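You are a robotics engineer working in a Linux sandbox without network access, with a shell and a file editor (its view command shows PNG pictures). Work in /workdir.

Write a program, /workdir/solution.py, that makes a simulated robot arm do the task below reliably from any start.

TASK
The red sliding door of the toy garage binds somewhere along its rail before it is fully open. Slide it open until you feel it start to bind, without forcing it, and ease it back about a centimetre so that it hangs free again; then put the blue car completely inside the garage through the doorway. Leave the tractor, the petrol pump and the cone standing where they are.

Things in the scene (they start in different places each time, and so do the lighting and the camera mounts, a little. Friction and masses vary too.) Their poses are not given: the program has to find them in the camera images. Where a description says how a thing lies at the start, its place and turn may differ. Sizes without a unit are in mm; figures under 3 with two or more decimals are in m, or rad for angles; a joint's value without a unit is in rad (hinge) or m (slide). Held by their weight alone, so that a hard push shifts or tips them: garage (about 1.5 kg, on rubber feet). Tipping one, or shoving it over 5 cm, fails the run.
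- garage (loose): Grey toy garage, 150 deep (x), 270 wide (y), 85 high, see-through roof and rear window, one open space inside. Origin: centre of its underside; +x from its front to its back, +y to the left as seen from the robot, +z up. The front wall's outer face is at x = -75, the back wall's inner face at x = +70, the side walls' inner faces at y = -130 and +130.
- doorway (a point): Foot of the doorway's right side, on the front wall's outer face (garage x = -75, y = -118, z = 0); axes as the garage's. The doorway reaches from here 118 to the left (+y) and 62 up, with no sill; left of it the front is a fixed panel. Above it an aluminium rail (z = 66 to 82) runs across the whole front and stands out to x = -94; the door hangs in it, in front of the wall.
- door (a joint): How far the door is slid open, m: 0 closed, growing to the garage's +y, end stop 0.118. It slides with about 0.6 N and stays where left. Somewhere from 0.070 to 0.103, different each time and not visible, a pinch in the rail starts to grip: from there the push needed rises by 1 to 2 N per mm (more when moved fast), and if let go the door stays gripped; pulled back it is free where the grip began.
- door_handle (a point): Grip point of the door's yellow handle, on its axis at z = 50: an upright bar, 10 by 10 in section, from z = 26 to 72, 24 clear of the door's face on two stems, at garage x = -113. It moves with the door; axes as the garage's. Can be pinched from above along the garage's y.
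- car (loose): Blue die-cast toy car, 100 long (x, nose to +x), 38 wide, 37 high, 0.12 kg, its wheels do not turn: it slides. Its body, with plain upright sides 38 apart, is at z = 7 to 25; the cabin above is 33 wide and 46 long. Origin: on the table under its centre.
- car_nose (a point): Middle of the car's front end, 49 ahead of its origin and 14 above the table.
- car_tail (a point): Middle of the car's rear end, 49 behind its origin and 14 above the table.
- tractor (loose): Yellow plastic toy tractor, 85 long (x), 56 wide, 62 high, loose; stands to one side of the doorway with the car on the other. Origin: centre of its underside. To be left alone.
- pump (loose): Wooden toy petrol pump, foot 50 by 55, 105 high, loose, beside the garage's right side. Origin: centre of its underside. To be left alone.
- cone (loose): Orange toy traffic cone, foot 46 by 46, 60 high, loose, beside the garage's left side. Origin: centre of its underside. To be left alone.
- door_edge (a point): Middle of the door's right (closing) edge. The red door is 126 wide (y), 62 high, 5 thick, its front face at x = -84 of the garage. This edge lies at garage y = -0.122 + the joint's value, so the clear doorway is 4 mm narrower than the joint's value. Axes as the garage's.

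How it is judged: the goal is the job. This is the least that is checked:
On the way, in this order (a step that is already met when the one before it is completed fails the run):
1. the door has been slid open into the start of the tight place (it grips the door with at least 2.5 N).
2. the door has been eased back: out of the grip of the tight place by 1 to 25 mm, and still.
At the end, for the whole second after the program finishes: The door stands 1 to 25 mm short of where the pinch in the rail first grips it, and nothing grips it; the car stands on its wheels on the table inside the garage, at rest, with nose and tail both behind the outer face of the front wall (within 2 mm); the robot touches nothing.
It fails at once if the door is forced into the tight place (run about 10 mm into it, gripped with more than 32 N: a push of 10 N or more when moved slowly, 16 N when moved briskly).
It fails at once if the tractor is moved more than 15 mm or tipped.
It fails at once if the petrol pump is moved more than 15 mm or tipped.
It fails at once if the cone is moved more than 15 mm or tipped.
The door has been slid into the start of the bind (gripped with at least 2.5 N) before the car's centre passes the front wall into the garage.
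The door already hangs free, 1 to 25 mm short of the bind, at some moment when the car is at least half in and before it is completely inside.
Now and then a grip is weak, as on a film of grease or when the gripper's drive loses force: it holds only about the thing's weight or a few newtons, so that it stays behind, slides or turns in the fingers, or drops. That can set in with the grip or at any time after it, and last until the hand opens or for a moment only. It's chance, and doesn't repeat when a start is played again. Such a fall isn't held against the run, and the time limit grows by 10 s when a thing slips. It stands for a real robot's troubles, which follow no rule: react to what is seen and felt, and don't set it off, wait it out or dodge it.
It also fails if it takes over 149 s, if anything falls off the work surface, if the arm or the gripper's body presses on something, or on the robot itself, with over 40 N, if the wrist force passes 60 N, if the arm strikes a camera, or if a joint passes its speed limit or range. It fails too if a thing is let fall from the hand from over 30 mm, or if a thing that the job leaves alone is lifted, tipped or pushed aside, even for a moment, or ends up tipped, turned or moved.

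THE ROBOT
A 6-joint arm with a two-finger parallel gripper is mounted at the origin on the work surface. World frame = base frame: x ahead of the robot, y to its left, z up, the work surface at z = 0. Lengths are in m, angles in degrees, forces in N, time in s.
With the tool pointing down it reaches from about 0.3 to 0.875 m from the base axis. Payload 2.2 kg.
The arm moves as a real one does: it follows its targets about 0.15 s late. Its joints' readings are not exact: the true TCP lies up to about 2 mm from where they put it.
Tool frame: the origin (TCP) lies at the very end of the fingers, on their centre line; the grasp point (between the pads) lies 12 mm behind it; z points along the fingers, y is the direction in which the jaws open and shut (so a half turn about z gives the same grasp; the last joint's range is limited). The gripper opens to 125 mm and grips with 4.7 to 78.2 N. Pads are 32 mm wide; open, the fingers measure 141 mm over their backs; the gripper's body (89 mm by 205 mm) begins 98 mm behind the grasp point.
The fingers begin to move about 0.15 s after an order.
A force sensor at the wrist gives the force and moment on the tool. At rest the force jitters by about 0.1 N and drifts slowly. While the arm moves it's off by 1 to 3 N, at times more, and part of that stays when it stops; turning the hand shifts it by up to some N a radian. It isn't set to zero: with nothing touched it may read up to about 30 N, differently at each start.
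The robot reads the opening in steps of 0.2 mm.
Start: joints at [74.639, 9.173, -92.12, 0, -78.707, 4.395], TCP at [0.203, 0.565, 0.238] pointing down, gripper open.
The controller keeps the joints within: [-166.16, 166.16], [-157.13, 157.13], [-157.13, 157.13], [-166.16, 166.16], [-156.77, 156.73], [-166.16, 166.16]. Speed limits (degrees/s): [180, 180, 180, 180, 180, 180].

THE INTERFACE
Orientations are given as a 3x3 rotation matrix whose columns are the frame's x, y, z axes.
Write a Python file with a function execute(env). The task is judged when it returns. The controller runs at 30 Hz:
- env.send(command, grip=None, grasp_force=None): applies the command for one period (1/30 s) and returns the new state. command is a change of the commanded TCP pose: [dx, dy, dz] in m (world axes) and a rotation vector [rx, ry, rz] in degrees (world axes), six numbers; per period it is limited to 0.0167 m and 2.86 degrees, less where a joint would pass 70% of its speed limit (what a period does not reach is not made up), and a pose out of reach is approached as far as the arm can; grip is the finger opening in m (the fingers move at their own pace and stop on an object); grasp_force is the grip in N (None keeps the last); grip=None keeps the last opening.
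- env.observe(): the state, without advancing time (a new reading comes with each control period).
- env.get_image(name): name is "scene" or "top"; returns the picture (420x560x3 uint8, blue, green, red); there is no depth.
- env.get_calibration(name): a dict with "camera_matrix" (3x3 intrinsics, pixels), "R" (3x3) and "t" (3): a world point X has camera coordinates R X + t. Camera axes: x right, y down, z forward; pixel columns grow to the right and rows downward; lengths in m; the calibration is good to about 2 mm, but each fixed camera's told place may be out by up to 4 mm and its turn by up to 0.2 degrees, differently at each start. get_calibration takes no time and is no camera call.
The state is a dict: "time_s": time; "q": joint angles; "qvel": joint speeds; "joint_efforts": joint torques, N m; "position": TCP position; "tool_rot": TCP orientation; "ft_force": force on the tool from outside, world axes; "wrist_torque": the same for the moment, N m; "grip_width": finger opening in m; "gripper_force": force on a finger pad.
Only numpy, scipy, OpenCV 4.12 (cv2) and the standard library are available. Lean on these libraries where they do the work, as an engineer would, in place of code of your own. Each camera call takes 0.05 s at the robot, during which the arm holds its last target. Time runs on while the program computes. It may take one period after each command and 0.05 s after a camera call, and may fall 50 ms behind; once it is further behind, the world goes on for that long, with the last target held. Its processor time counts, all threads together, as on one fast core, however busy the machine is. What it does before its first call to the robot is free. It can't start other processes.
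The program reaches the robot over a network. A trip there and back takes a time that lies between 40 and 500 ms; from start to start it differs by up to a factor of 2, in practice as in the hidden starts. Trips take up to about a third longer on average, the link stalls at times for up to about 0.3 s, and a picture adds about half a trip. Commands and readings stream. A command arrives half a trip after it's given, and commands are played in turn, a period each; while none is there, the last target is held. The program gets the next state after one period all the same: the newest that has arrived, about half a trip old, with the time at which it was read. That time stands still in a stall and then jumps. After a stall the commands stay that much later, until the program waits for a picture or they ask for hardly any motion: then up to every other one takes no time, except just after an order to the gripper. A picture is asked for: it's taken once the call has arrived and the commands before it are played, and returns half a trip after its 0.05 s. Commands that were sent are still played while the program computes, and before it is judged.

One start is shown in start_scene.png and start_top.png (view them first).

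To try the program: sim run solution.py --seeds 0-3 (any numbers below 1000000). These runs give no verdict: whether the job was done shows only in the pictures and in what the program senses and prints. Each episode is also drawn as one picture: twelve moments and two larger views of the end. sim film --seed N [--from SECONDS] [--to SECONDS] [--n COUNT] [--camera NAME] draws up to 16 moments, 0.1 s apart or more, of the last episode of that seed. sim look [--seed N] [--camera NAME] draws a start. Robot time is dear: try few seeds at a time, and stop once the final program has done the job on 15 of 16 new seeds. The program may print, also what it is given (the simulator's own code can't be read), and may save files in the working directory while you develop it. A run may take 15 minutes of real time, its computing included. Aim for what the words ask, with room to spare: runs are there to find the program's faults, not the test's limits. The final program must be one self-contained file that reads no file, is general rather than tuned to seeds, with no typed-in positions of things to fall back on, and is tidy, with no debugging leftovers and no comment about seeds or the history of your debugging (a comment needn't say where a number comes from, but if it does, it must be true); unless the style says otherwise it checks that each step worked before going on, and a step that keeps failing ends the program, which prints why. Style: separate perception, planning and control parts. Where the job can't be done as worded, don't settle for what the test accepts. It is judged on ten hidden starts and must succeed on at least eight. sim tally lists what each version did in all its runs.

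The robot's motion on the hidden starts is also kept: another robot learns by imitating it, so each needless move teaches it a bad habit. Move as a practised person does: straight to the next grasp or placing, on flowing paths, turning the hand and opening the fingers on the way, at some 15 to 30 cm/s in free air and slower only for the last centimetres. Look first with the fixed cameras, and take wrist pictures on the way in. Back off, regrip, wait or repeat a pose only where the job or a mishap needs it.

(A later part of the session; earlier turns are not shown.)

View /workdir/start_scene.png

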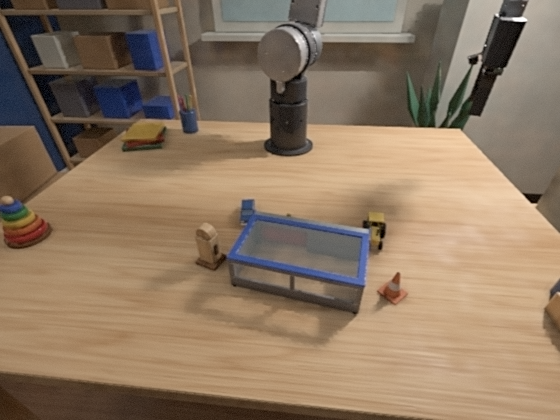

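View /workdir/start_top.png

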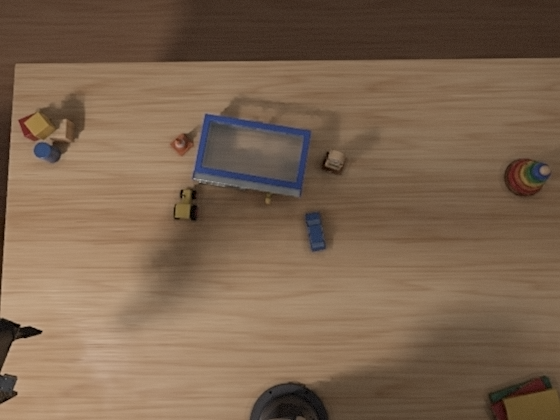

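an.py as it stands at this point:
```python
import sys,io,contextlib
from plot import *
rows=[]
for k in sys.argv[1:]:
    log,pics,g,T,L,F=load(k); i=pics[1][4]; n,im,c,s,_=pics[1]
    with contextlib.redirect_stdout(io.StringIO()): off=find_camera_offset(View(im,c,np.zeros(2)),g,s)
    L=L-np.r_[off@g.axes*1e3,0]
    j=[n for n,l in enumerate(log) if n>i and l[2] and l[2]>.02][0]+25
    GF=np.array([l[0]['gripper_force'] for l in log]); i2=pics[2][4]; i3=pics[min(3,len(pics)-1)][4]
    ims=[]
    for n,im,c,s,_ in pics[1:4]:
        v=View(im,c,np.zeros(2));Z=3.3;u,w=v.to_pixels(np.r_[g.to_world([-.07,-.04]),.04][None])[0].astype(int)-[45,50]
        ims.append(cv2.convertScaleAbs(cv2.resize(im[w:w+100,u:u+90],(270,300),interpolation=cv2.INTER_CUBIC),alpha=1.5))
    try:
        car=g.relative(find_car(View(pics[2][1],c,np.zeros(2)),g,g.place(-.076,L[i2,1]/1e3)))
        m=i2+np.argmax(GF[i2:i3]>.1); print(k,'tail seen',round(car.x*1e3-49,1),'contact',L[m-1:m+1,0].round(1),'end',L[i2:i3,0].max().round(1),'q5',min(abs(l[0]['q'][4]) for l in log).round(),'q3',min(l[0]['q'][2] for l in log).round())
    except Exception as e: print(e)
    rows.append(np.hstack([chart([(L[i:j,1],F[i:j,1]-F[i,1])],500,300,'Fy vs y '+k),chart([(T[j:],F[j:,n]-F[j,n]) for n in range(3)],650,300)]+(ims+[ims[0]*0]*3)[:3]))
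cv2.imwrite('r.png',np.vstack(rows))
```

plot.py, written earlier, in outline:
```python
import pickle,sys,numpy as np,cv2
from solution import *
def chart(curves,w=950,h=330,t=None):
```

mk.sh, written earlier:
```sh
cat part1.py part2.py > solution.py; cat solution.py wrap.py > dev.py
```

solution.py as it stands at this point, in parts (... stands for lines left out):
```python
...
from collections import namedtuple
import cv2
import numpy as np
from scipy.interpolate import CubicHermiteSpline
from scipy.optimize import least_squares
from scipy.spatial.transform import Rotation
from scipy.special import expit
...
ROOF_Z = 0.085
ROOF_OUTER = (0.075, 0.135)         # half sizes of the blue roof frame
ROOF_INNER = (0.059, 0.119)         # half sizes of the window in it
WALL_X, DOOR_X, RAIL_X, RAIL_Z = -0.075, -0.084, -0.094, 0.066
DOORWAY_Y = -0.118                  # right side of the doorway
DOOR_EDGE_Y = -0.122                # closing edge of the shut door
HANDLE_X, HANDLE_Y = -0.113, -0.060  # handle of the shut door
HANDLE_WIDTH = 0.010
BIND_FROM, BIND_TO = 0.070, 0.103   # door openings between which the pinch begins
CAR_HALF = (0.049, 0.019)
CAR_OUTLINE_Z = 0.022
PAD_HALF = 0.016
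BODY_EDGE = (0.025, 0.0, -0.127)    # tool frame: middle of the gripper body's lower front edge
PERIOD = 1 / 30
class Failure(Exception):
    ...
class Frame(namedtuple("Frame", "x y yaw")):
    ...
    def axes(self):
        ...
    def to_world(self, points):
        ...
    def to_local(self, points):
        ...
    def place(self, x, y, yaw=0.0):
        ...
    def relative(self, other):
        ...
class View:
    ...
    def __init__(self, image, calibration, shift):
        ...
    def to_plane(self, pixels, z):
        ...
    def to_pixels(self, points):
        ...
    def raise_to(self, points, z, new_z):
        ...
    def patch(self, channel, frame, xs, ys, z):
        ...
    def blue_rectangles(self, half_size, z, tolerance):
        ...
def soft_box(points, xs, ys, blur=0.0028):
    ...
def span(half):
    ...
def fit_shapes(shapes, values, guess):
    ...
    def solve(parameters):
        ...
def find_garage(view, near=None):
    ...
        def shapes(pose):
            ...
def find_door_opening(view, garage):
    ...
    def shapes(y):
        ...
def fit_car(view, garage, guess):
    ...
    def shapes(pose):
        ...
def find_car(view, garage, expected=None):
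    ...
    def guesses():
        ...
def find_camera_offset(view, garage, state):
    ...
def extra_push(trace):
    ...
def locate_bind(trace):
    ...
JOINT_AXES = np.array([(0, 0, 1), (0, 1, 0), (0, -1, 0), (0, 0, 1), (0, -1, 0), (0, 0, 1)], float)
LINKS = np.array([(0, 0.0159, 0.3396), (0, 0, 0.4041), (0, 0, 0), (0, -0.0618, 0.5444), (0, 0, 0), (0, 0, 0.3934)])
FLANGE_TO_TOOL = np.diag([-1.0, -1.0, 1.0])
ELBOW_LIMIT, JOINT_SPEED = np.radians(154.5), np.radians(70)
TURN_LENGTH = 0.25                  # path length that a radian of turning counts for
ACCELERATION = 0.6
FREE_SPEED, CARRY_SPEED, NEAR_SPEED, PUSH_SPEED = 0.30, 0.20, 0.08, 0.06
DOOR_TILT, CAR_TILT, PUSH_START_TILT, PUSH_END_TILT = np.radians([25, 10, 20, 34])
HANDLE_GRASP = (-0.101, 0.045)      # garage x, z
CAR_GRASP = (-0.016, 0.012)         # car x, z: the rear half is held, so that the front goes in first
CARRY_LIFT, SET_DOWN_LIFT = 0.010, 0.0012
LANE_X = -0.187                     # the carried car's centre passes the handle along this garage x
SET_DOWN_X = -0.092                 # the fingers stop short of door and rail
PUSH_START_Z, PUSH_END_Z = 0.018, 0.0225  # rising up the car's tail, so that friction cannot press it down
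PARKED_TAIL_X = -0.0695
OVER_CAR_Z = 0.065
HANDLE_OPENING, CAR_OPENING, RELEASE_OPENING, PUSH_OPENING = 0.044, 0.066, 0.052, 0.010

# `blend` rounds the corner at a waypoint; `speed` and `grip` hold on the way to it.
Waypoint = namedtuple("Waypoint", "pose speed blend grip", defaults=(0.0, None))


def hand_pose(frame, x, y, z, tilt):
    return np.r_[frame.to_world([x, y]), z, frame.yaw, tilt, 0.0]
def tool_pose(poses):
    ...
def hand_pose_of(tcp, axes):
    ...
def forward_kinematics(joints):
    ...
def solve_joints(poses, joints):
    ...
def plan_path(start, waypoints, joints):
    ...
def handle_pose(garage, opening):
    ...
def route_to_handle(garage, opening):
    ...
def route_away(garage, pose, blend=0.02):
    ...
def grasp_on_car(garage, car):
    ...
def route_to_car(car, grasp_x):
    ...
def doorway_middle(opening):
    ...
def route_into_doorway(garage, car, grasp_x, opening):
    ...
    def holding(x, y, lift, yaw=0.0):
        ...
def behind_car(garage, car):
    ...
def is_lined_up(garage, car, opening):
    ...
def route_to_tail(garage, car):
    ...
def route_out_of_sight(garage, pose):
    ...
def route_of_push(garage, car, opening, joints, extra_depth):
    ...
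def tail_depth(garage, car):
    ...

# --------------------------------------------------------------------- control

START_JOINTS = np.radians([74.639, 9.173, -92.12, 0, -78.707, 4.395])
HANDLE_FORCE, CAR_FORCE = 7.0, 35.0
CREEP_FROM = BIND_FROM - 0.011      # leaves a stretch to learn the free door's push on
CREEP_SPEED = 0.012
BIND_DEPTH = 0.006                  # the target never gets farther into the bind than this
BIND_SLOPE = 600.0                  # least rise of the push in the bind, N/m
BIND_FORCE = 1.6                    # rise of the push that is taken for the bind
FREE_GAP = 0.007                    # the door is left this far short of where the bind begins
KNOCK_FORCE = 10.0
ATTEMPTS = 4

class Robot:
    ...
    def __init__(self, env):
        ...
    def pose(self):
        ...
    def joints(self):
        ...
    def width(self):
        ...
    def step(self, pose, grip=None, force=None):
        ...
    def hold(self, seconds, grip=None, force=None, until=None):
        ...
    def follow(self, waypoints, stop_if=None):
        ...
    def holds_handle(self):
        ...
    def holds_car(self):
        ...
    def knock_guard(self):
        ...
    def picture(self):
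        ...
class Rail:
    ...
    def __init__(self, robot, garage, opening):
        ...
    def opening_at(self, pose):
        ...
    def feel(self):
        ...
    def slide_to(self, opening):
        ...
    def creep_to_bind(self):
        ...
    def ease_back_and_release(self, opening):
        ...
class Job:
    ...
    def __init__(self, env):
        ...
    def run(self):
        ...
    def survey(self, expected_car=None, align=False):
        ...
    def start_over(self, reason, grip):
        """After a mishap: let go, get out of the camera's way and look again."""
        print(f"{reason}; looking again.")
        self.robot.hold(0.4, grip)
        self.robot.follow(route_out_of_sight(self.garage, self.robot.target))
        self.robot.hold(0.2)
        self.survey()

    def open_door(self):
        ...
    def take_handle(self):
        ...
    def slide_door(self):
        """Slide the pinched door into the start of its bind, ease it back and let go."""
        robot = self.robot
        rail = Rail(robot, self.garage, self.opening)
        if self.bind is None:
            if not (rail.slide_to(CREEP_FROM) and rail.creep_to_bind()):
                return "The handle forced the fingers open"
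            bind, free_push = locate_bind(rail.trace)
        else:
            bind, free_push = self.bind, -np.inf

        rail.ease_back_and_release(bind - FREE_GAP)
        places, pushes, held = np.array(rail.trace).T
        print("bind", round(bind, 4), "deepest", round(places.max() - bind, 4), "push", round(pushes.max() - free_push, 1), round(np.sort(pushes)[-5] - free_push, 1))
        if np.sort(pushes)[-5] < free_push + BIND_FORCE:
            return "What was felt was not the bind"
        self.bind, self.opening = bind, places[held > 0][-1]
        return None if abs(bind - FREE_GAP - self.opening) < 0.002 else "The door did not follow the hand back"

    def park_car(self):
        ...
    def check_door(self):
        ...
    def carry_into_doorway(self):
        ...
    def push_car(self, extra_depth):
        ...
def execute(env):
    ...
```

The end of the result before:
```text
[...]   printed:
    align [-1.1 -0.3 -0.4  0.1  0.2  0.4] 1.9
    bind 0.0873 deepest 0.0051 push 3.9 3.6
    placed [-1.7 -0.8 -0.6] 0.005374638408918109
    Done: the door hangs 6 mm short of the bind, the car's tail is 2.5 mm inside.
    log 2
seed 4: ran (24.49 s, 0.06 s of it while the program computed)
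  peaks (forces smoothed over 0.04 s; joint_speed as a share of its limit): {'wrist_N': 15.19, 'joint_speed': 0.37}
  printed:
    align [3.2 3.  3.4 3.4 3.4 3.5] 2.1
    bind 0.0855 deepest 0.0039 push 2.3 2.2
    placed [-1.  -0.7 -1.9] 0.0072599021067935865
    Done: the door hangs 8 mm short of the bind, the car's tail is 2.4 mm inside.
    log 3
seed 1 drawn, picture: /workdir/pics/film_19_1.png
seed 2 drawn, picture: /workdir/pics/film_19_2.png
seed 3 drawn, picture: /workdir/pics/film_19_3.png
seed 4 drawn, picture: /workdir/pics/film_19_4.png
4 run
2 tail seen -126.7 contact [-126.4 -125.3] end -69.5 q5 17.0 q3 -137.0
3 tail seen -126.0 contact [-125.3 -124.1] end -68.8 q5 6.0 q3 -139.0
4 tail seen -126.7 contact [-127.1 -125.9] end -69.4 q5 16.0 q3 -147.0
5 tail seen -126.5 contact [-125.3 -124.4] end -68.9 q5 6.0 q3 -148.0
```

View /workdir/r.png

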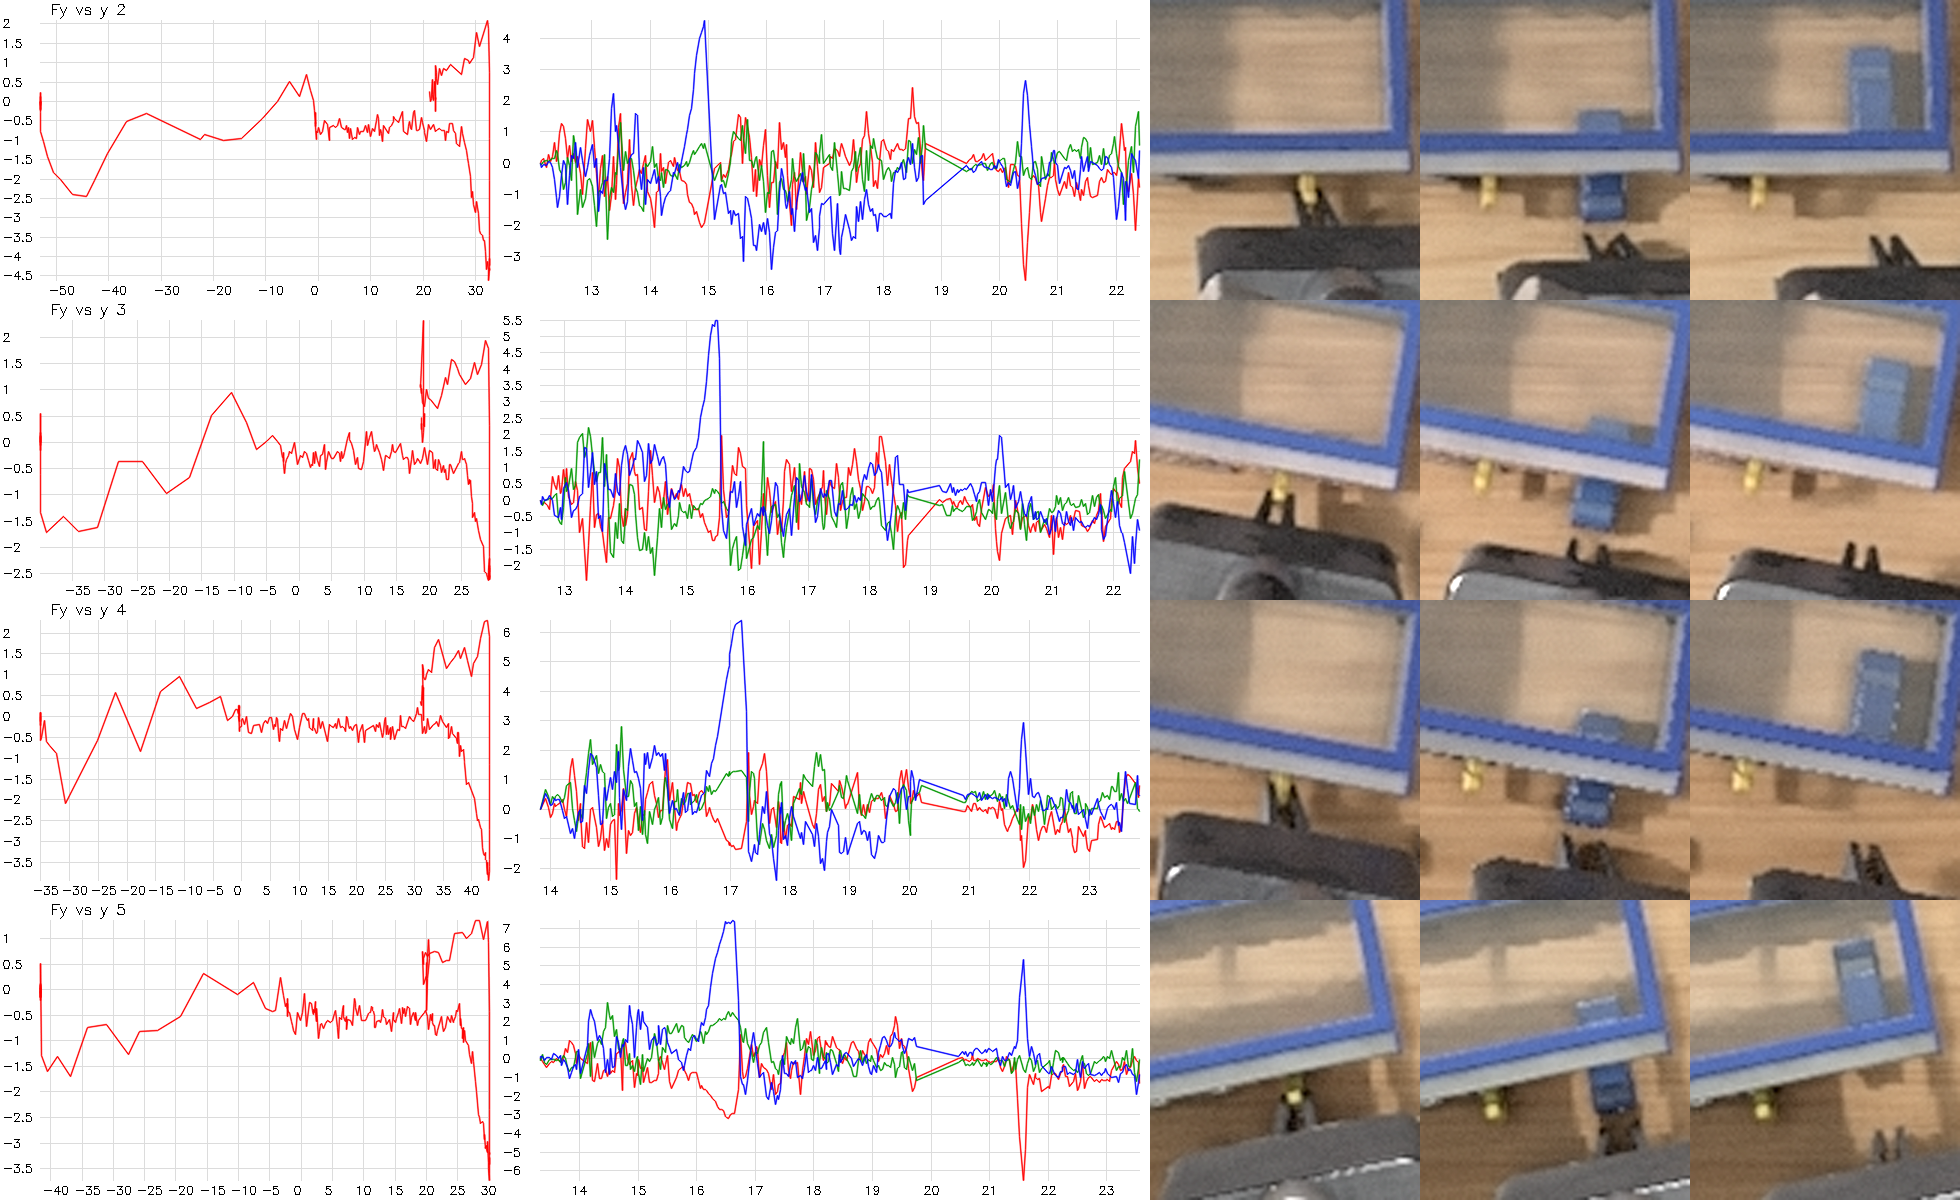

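```bash
cd /workdir; python3 - <<'E'
s=open('part2.py').read()
s=s.replace("PARKED_TAIL_X = -0.0695","PARKED_TAIL_X = -0.068").replace("= 0.018, 0.0225","= 0.0165, 0.0225").replace("BIND_DEPTH = 0.006 ","BIND_DEPTH = 0.0055")
s=s.replace("< free_push + BIND_FORCE:","< free_push + 0.8 * BIND_FORCE:")
s=s.replace("self.robot.hold(0.4, grip)","self.robot.hold(0.4, min(max(grip, self.robot.width + 0.015), FULL_OPENING))")
s=s.replace("OVER_CAR_Z = 0.065\n","OVER_CAR_Z = 0.065\nFULL_OPENING = 0.125\n")
s=s.replace('''self.robot.hold(0.2)
        self.survey()''','''self.robot.hold(0.2)
        self.survey(self.car)''')
open('part2.py','w').write(s)
E
sh mk.sh; sim run dev.py --seeds 6-10 | grep -v drawn; python3 an.py 6 7 8 9 10
```

View /workdir/r.png

```text
seed 6: ran (26.4 s, 0.05 s of it while the program computed)
  peaks (forces smoothed over 0.04 s; joint_speed as a share of its limit): {'wrist_N': 12.93, 'joint_speed': 0.38}
  printed:
    align [1.6 1.7 1.5 1.4 2.  2.2] 0.3
    bind 0.0937 deepest 0.0054 push 3.4 3.3
    placed [-2.2 -0.9 -0.1] 0.005565244843511424
    Done: the door hangs 5 mm short of the bind, the car's tail is 5.4 mm inside.
    log 8
seed 7: ran (32.6 s, 0.05 s of it while the program computed)
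  peaks (forces smoothed over 0.04 s; joint_speed as a share of its limit): {'wrist_N': 13.45, 'joint_speed': 0.38}
  printed:
    align [1.5 1.7 2.4 2.7 2.6 2.5] 2.6
    bind 0.1013 deepest 0.0042 push 2.3 2.1
    The car met something; looking again.
    placed [ 1.5  0.1 -1. ] 0.007360935591486442
    Done: the door hangs 8 mm short of the bind, the car's tail is 5.4 mm inside.
    log 9
seed 8: ran (25.37 s, 0.05 s of it while the program computed)
  peaks (forces smoothed over 0.04 s; joint_speed as a share of its limit): {'wrist_N': 12.41, 'joint_speed': 0.28}
  printed:
    align [0.5 0.3 0.7 0.2 0.2 0.5] 2.2
    bind 0.0866 deepest 0.003 push 2.6 2.1
    placed [-2.3 -0.1 -2.1] 0.006964829203891756
    Done: the door hangs 7 mm short of the bind, the car's tail is 4.1 mm inside.
    log 6
seed 9: ran (26.96 s, 0.05 s of it while the program computed)
  peaks (forces smoothed over 0.04 s; joint_speed as a share of its limit): {'wrist_N': 13.41, 'joint_speed': 0.3}
  printed:
    align [-5.1 -4.8 -4.4 -5.1 -4.2 -4.3] 0.4
    bind 0.1011 deepest 0.0051 push 3.7 3.5
    placed [-1.7  1.2 -1.6] 0.0037137162014466985
    Done: the door hangs 3 mm short of the bind, the car's tail is 4.8 mm inside.
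    log 7
seed 10: ran (24.87 s, 0.05 s of it while the program computed)
  peaks (forces smoothed over 0.04 s; joint_speed as a share of its limit): {'wrist_N': 14.69, 'joint_speed': 0.24}
  printed:
    align [1.4 1.6 1.3 0.4 0.5 0.8] 0.8
    bind 0.0769 deepest 0.0056 push 3.2 3.1
    placed [-2.8  0.6 -0.6] 0.0040162918686176274
    Done: the door hangs 4 mm short of the bind, the car's tail is 3.6 mm inside.
    log 10
5 run
6 tail seen -127.3 contact [-127.1 -125.9] end -67.9 q5 12.0 q3 -146.0
7 tail seen -126.7 contact [-126.  -125.2] end -68.1 q5 17.0 q3 -136.0
8 tail seen -127.2 contact [-126.7 -125.2] end -68.1 q5 18.0 q3 -136.0
9 tail seen -240.5 contact [-207.1 -207. ] end -91.9 q5 7.0 q3 -140.0
10 tail seen -127.9 contact [-126.7 -125.7] end -68.0 q5 12.0 q3 -139.0
```

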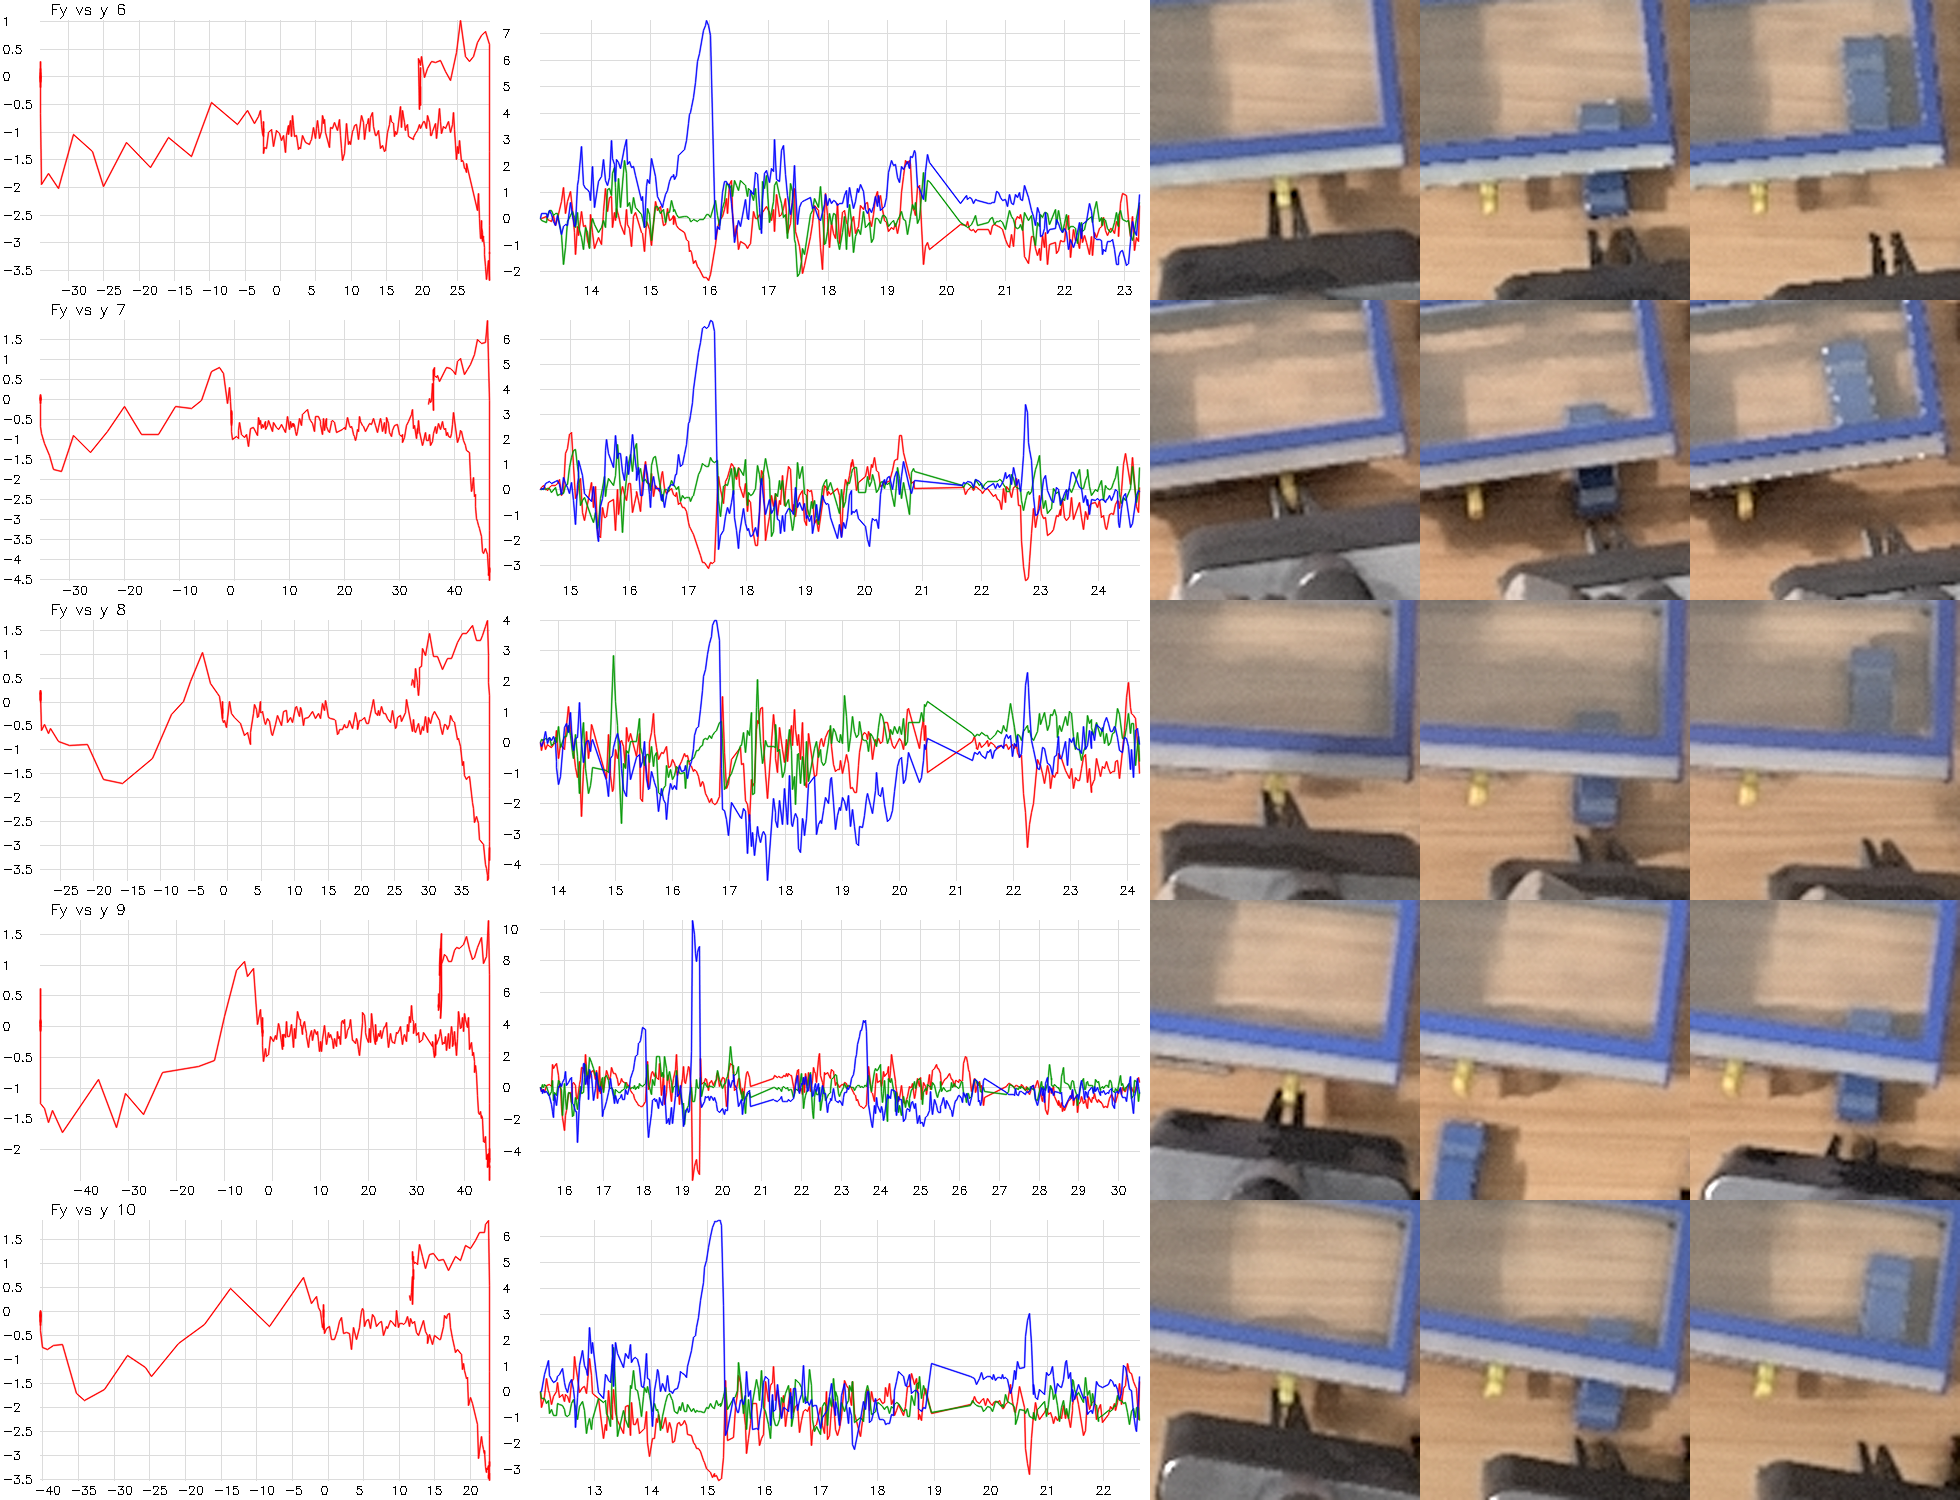

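```bash
cd /workdir; cat > p5.py <<'E'
from plot import *
p0=forward_kinematics(START_JOINTS[None])[0][0]
for k in (7,10):
    log,pics,g,T,L,F=load(k); i=pics[1][4]; j=[n for n,l in enumerate(log) if n>i and l[2] and l[2]>.02][0]
    print(k)
    for n in range(j-6,j+44,2): print(n-j,round(T[n],2),((p0+log[n][1]-log[n][0]['position'])[:2]@g.axes*1e3).round(1),L[n].round(1),round(log[n][0]['grip_width']*1e3,1),F[n].round(1))
log,pics,g,T,L,F=load(9)
for n in np.where((T>17.3)&(T<19.7))[0][::2]: print(round(T[n],2),L[n].round(1),round(log[n][0]['grip_width']*1e3,1),round(log[n][0]['gripper_force'],1),F[n].round(1))
E
python3 p5.py
```

```text
7
-6 13.42 [  0.2 -11.8] [-101.1   46.7   45.1] 10.0 [-15.1  -4.2   3.5]
-4 13.51 [  0.2 -11.2] [-101.2   46.    45.1] 10.0 [-14.3  -2.8   3.2]
-2 13.58 [ 0.2 -9.8] [-101.1   44.6   45.2] 10.0 [-13.3  -2.7   2.4]
0 13.65 [ 0.1 -8.5] [-101.1   43.3   45.3] 10.0 [-12.3  -3.3   1.5]
2 13.71 [ 0.1 -7.4] [-101.1   42.1   45.3] 10.0 [-12.8  -3.6   1.5]
4 13.78 [ 0.1 -6.1] [-101.1   40.8   45.3] 10.0 [-13.3  -3.3   2.2]
6 13.81 [ 0.1 -5.4] [-101.1   40.2   45.3] 10.0 [-13.4  -3.5   2.2]
8 13.88 [ 0.1 -4.1] [-101.1   38.9   45.2] 10.0 [-14.   -3.4   2.7]
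10 13.98 [ 0.1 -2.5] [-101.    37.3   45.3] 10.0 [-14.2  -3.6   3.2]
12 14.05 [ 0.1 -2. ] [-101.    36.8   45.3] 10.0 [-14.7  -3.6   3.2]
14 14.12 [ 0.  -1.8] [-101.    36.6   45.3] 10.0 [-14.8  -3.5   3.1]
16 14.18 [-0.5 -1.8] [-100.5   36.6   45.4] 11.0 [-7.1 -3.7 -5.9]
18 14.24 [-1.  -1.7] [-100.1   36.5   45.5] 21.1 [-6.3 -4.5 -5.9]
20 14.31 [-2.1 -1.5] [-100.3   36.3   45.3] 36.4 [-6.1 -3.8 -6. ]
22 14.37 [-5.4 -1.2] [-100.5   36.    45.2] 41.8 [-6.6 -4.3 -6.2]
24 14.43 [-11.3  -0.9] [-100.4   35.7   45.2] 43.5 [-6.5 -4.3 -5.9]
26 14.51 [-19.4  -0.6] [-100.5   35.3   45.2] 43.9 [-6.6 -4.2 -6.2]
28 14.57 [-29.5  -0.4] [-100.5   35.1   45.1] 43.9 [-6.7 -4.2 -6. ]
30 14.57 [-39.1  -0.1] [-100.5   35.1   45.1] 43.9 [-6.7 -4.2 -6. ]
32 14.63 [-46.5   2.4] [-100.5   35.    45.1] 43.9 [-6.6 -4.2 -5.9]
34 14.73 [-51.9   7.1] [-100.8   34.8   45. ] 43.9 [-6.6 -4.1 -5.9]
36 14.81 [-55.2  14.1] [-101.7   34.8   44.7] 43.9 [-6.3 -4.5 -6. ]
38 14.88 [-56.3  24.1] [-103.6   34.8   45.5] 43.9 [-6.8 -4.4 -5.7]
40 14.95 [-56.3  36.6] [-107.    34.7   48.2] 43.9 [-5.1 -4.  -6.1]
42 15.02 [-53.8  51.4] [-113.7   34.8   50.6] 43.9 [-4.4 -3.  -5.9]
10
-6 11.01 [ -0.  -12.3] [-101.    23.3   45.2] 9.8 [-5.5 15.9 16.3]
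-4 11.06 [ -0.  -11.8] [-101.    22.7   45.2] 9.8 [-5.9 15.7 17.1]
-2 11.12 [ -0.  -10.6] [-100.9   21.5   45.2] 9.8 [-5.5 15.5 18.5]
0 11.2 [-0.  -9.1] [-100.9   20.    45.2] 9.8 [-5.7 15.4 18.8]
2 11.27 [-0.1 -7.7] [-100.9   18.7   45.2] 9.8 [-5.4 15.2 19.1]
4 11.35 [-0.1 -6.1] [-100.9   17.    45.2] 9.8 [-5.4 15.1 19.8]
6 11.42 [-0.1 -4.7] [-100.9   15.7   45.2] 9.8 [-5.7 15.2 19.5]
8 11.48 [-0.1 -3.5] [-100.9   14.4   45.2] 9.8 [-5.5 14.9 19.3]
10 11.53 [-0.1 -2.7] [-100.9   13.6   45.2] 9.8 [-5.4 15.4 19.1]
12 11.6 [-0.1 -2.1] [-100.9   13.    45.2] 9.8 [-5.4 15.  19.4]
14 11.66 [-0.1 -1.9] [-100.9   12.8   45.2] 9.8 [-5.4 15.1 19.2]
16 11.72 [-0.1 -1.8] [-100.9   12.7   45.2] 9.8 [-5.5 15.1 19.4]
18 11.81 [-0.7 -1.9] [-100.3   12.8   45.2] 12.0 [ 4.9 14.7  7.7]
20 11.88 [-0.4 -1.7] [-101.1   12.6   44.6] 27.0 [ 1.5 14.2  6.6]
22 11.95 [-3.6 -1.5] [-100.2   12.5   45.3] 39.6 [ 3.7 14.4  7.5]
24 12.0 [-7.9 -1.3] [-100.4   12.2   45.1] 42.4 [ 3.1 14.4  7.1]
26 12.07 [-14.2  -0.9] [-100.9   11.8   44.7] 43.5 [ 2.7 14.7  6.4]
28 12.14 [-23.7  -0.7] [-100.3   11.6   45.2] 43.9 [ 3.8 14.5  7.3]
30 12.21 [-32.5  -0.3] [-100.6   11.3   44.9] 43.9 [ 3.2 14.1  7. ]
32 12.28 [-39.4   1.5] [-100.7   11.2   44.8] 43.9 [ 3.1 14.   6.7]
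34 12.35 [-44.9   5. ] [-100.3   11.1   45.3] 43.9 [ 3.7 14.5  6.9]
36 12.42 [-48.   10.6] [-100.7   11.    45.3] 43.9 [ 3.2 14.4  7.2]
38 12.49 [-48.7  18.7] [-102.    10.8   46. ] 43.9 [ 3.2 14.   6.5]
40 12.56 [-47.9  28.9] [-104.5   10.7   47.8] 43.9 [ 2.9 14.1  6.7]
42 12.62 [-44.8  41.5] [-109.6   10.3   50.1] 43.9 [ 3.8 14.6  6.4]
17.31 [-175.7  161.5   14.2] 66.0 0.0 [ 2.7 -9.9  0.7]
17.38 [-175.4  161.4   12.8] 66.0 0.0 [  1.9 -10.1   0.4]
17.45 [-174.8  161.8   12.7] 60.1 0.0 [  2.4 -10.    0.7]
17.52 [-174.6  161.9   12.7] 44.7 0.0 [ 2.1 -9.9  0.4]
17.58 [-174.6  161.9   12.7] 37.8 35.0 [ 2.1 -9.9  0.9]
17.64 [-174.6  161.9   12.7] 37.8 35.0 [ 2.  -9.8  1.2]
17.72 [-174.5  161.9   12.7] 37.8 35.0 [ 1.4 -9.8  2.2]
17.77 [-174.6  161.9   12.6] 37.8 35.0 [ 1.1 -9.7  2.8]
17.85 [-174.6  161.9   12.6] 37.8 35.0 [ 0.8 -9.7  3.3]
17.92 [-174.5  161.9   12.6] 37.8 35.0 [ 0.6 -9.5  4. ]
17.96 [-174.5  161.9   12.6] 37.8 35.0 [ 0.6 -9.7  4.5]
18.05 [-174.5  161.9   12.6] 37.8 35.0 [ 1.  -9.5  4.8]
18.1 [-174.6  161.8   12.8] 37.8 35.0 [ 3.5 -8.3 -0.9]
18.17 [-176.3  159.9   14.1] 37.8 35.0 [ 1.9 -9.8 -1.4]
18.24 [-176.9  159.3   17.9] 37.8 35.0 [ 2.8 -9.3  0.4]
18.31 [-177.8  158.5   20.9] 37.8 35.0 [ 2.8 -9.1  0.3]
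18.38 [-180.8  154.1   21.9] 37.8 35.0 [ 2.3 -7.8 -0.1]
18.45 [-186.7  145.2   21.7] 37.8 35.0 [ 1.3 -9.1  0.2]
18.52 [-192.1  135.6   21.5] 38.0 12.0 [ 2.6 -9.1  0.8]
18.58 [-196.2  126.    21.7] 37.8 35.0 [ 1.5 -8.6 -1.1]
18.64 [-199.5  113.8   21.9] 37.8 35.0 [ 2.5 -9.1 -0.8]
18.71 [-200.8  101.    22.1] 37.8 35.0 [ 0.9 -9.5 -0.1]
18.77 [-201.2   87.9   22.2] 37.8 35.0 [ 2.4 -9.8 -0.5]
18.84 [-201.4   74.6   22.3] 37.8 35.0 [ 3.9 -8.7  2. ]
18.91 [-201.5   61.3   22.3] 37.8 35.0 [  0.8 -10.1   0.8]
18.98 [-201.7   47.    22.3] 37.8 35.0 [  2.4 -10.9  -0.2]
19.05 [-202.    37.9   22.1] 37.8 35.0 [  2.2 -12.1  -0.9]
19.11 [-201.5   34.6   22. ] 37.8 35.0 [  2.7 -11.1  -0.1]
19.18 [-200.2   33.8   21.4] 37.8 35.0 [  3.  -10.3  -0.3]
19.25 [-199.8   33.9   19.7] 37.8 35.0 [ -4.  -10.7  11.8]
19.32 [-200.    34.    17.1] 37.8 35.0 [ -2.9 -10.2   9.6]
19.38 [-200.5   34.    15.5] 37.8 35.0 [-3.4 -9.8  9.7]
19.42 [-200.6   34.    15.1] 37.8 35.0 [-3.7 -9.8 10.1]
19.48 [-200.3   33.9   14.1] 47.3 0.0 [  2.  -10.3  -0.1]
19.58 [-200.7   33.7   13.5] 62.8 0.0 [ 2.4 -9.6  0.7]
19.64 [-200.6   33.6   13.4] 65.2 0.0 [ 1.6 -9.8  0.6]
19.69 [-200.5   33.4   13.4] 65.8 0.0 [ 2.1 -9.7  0.6]
```

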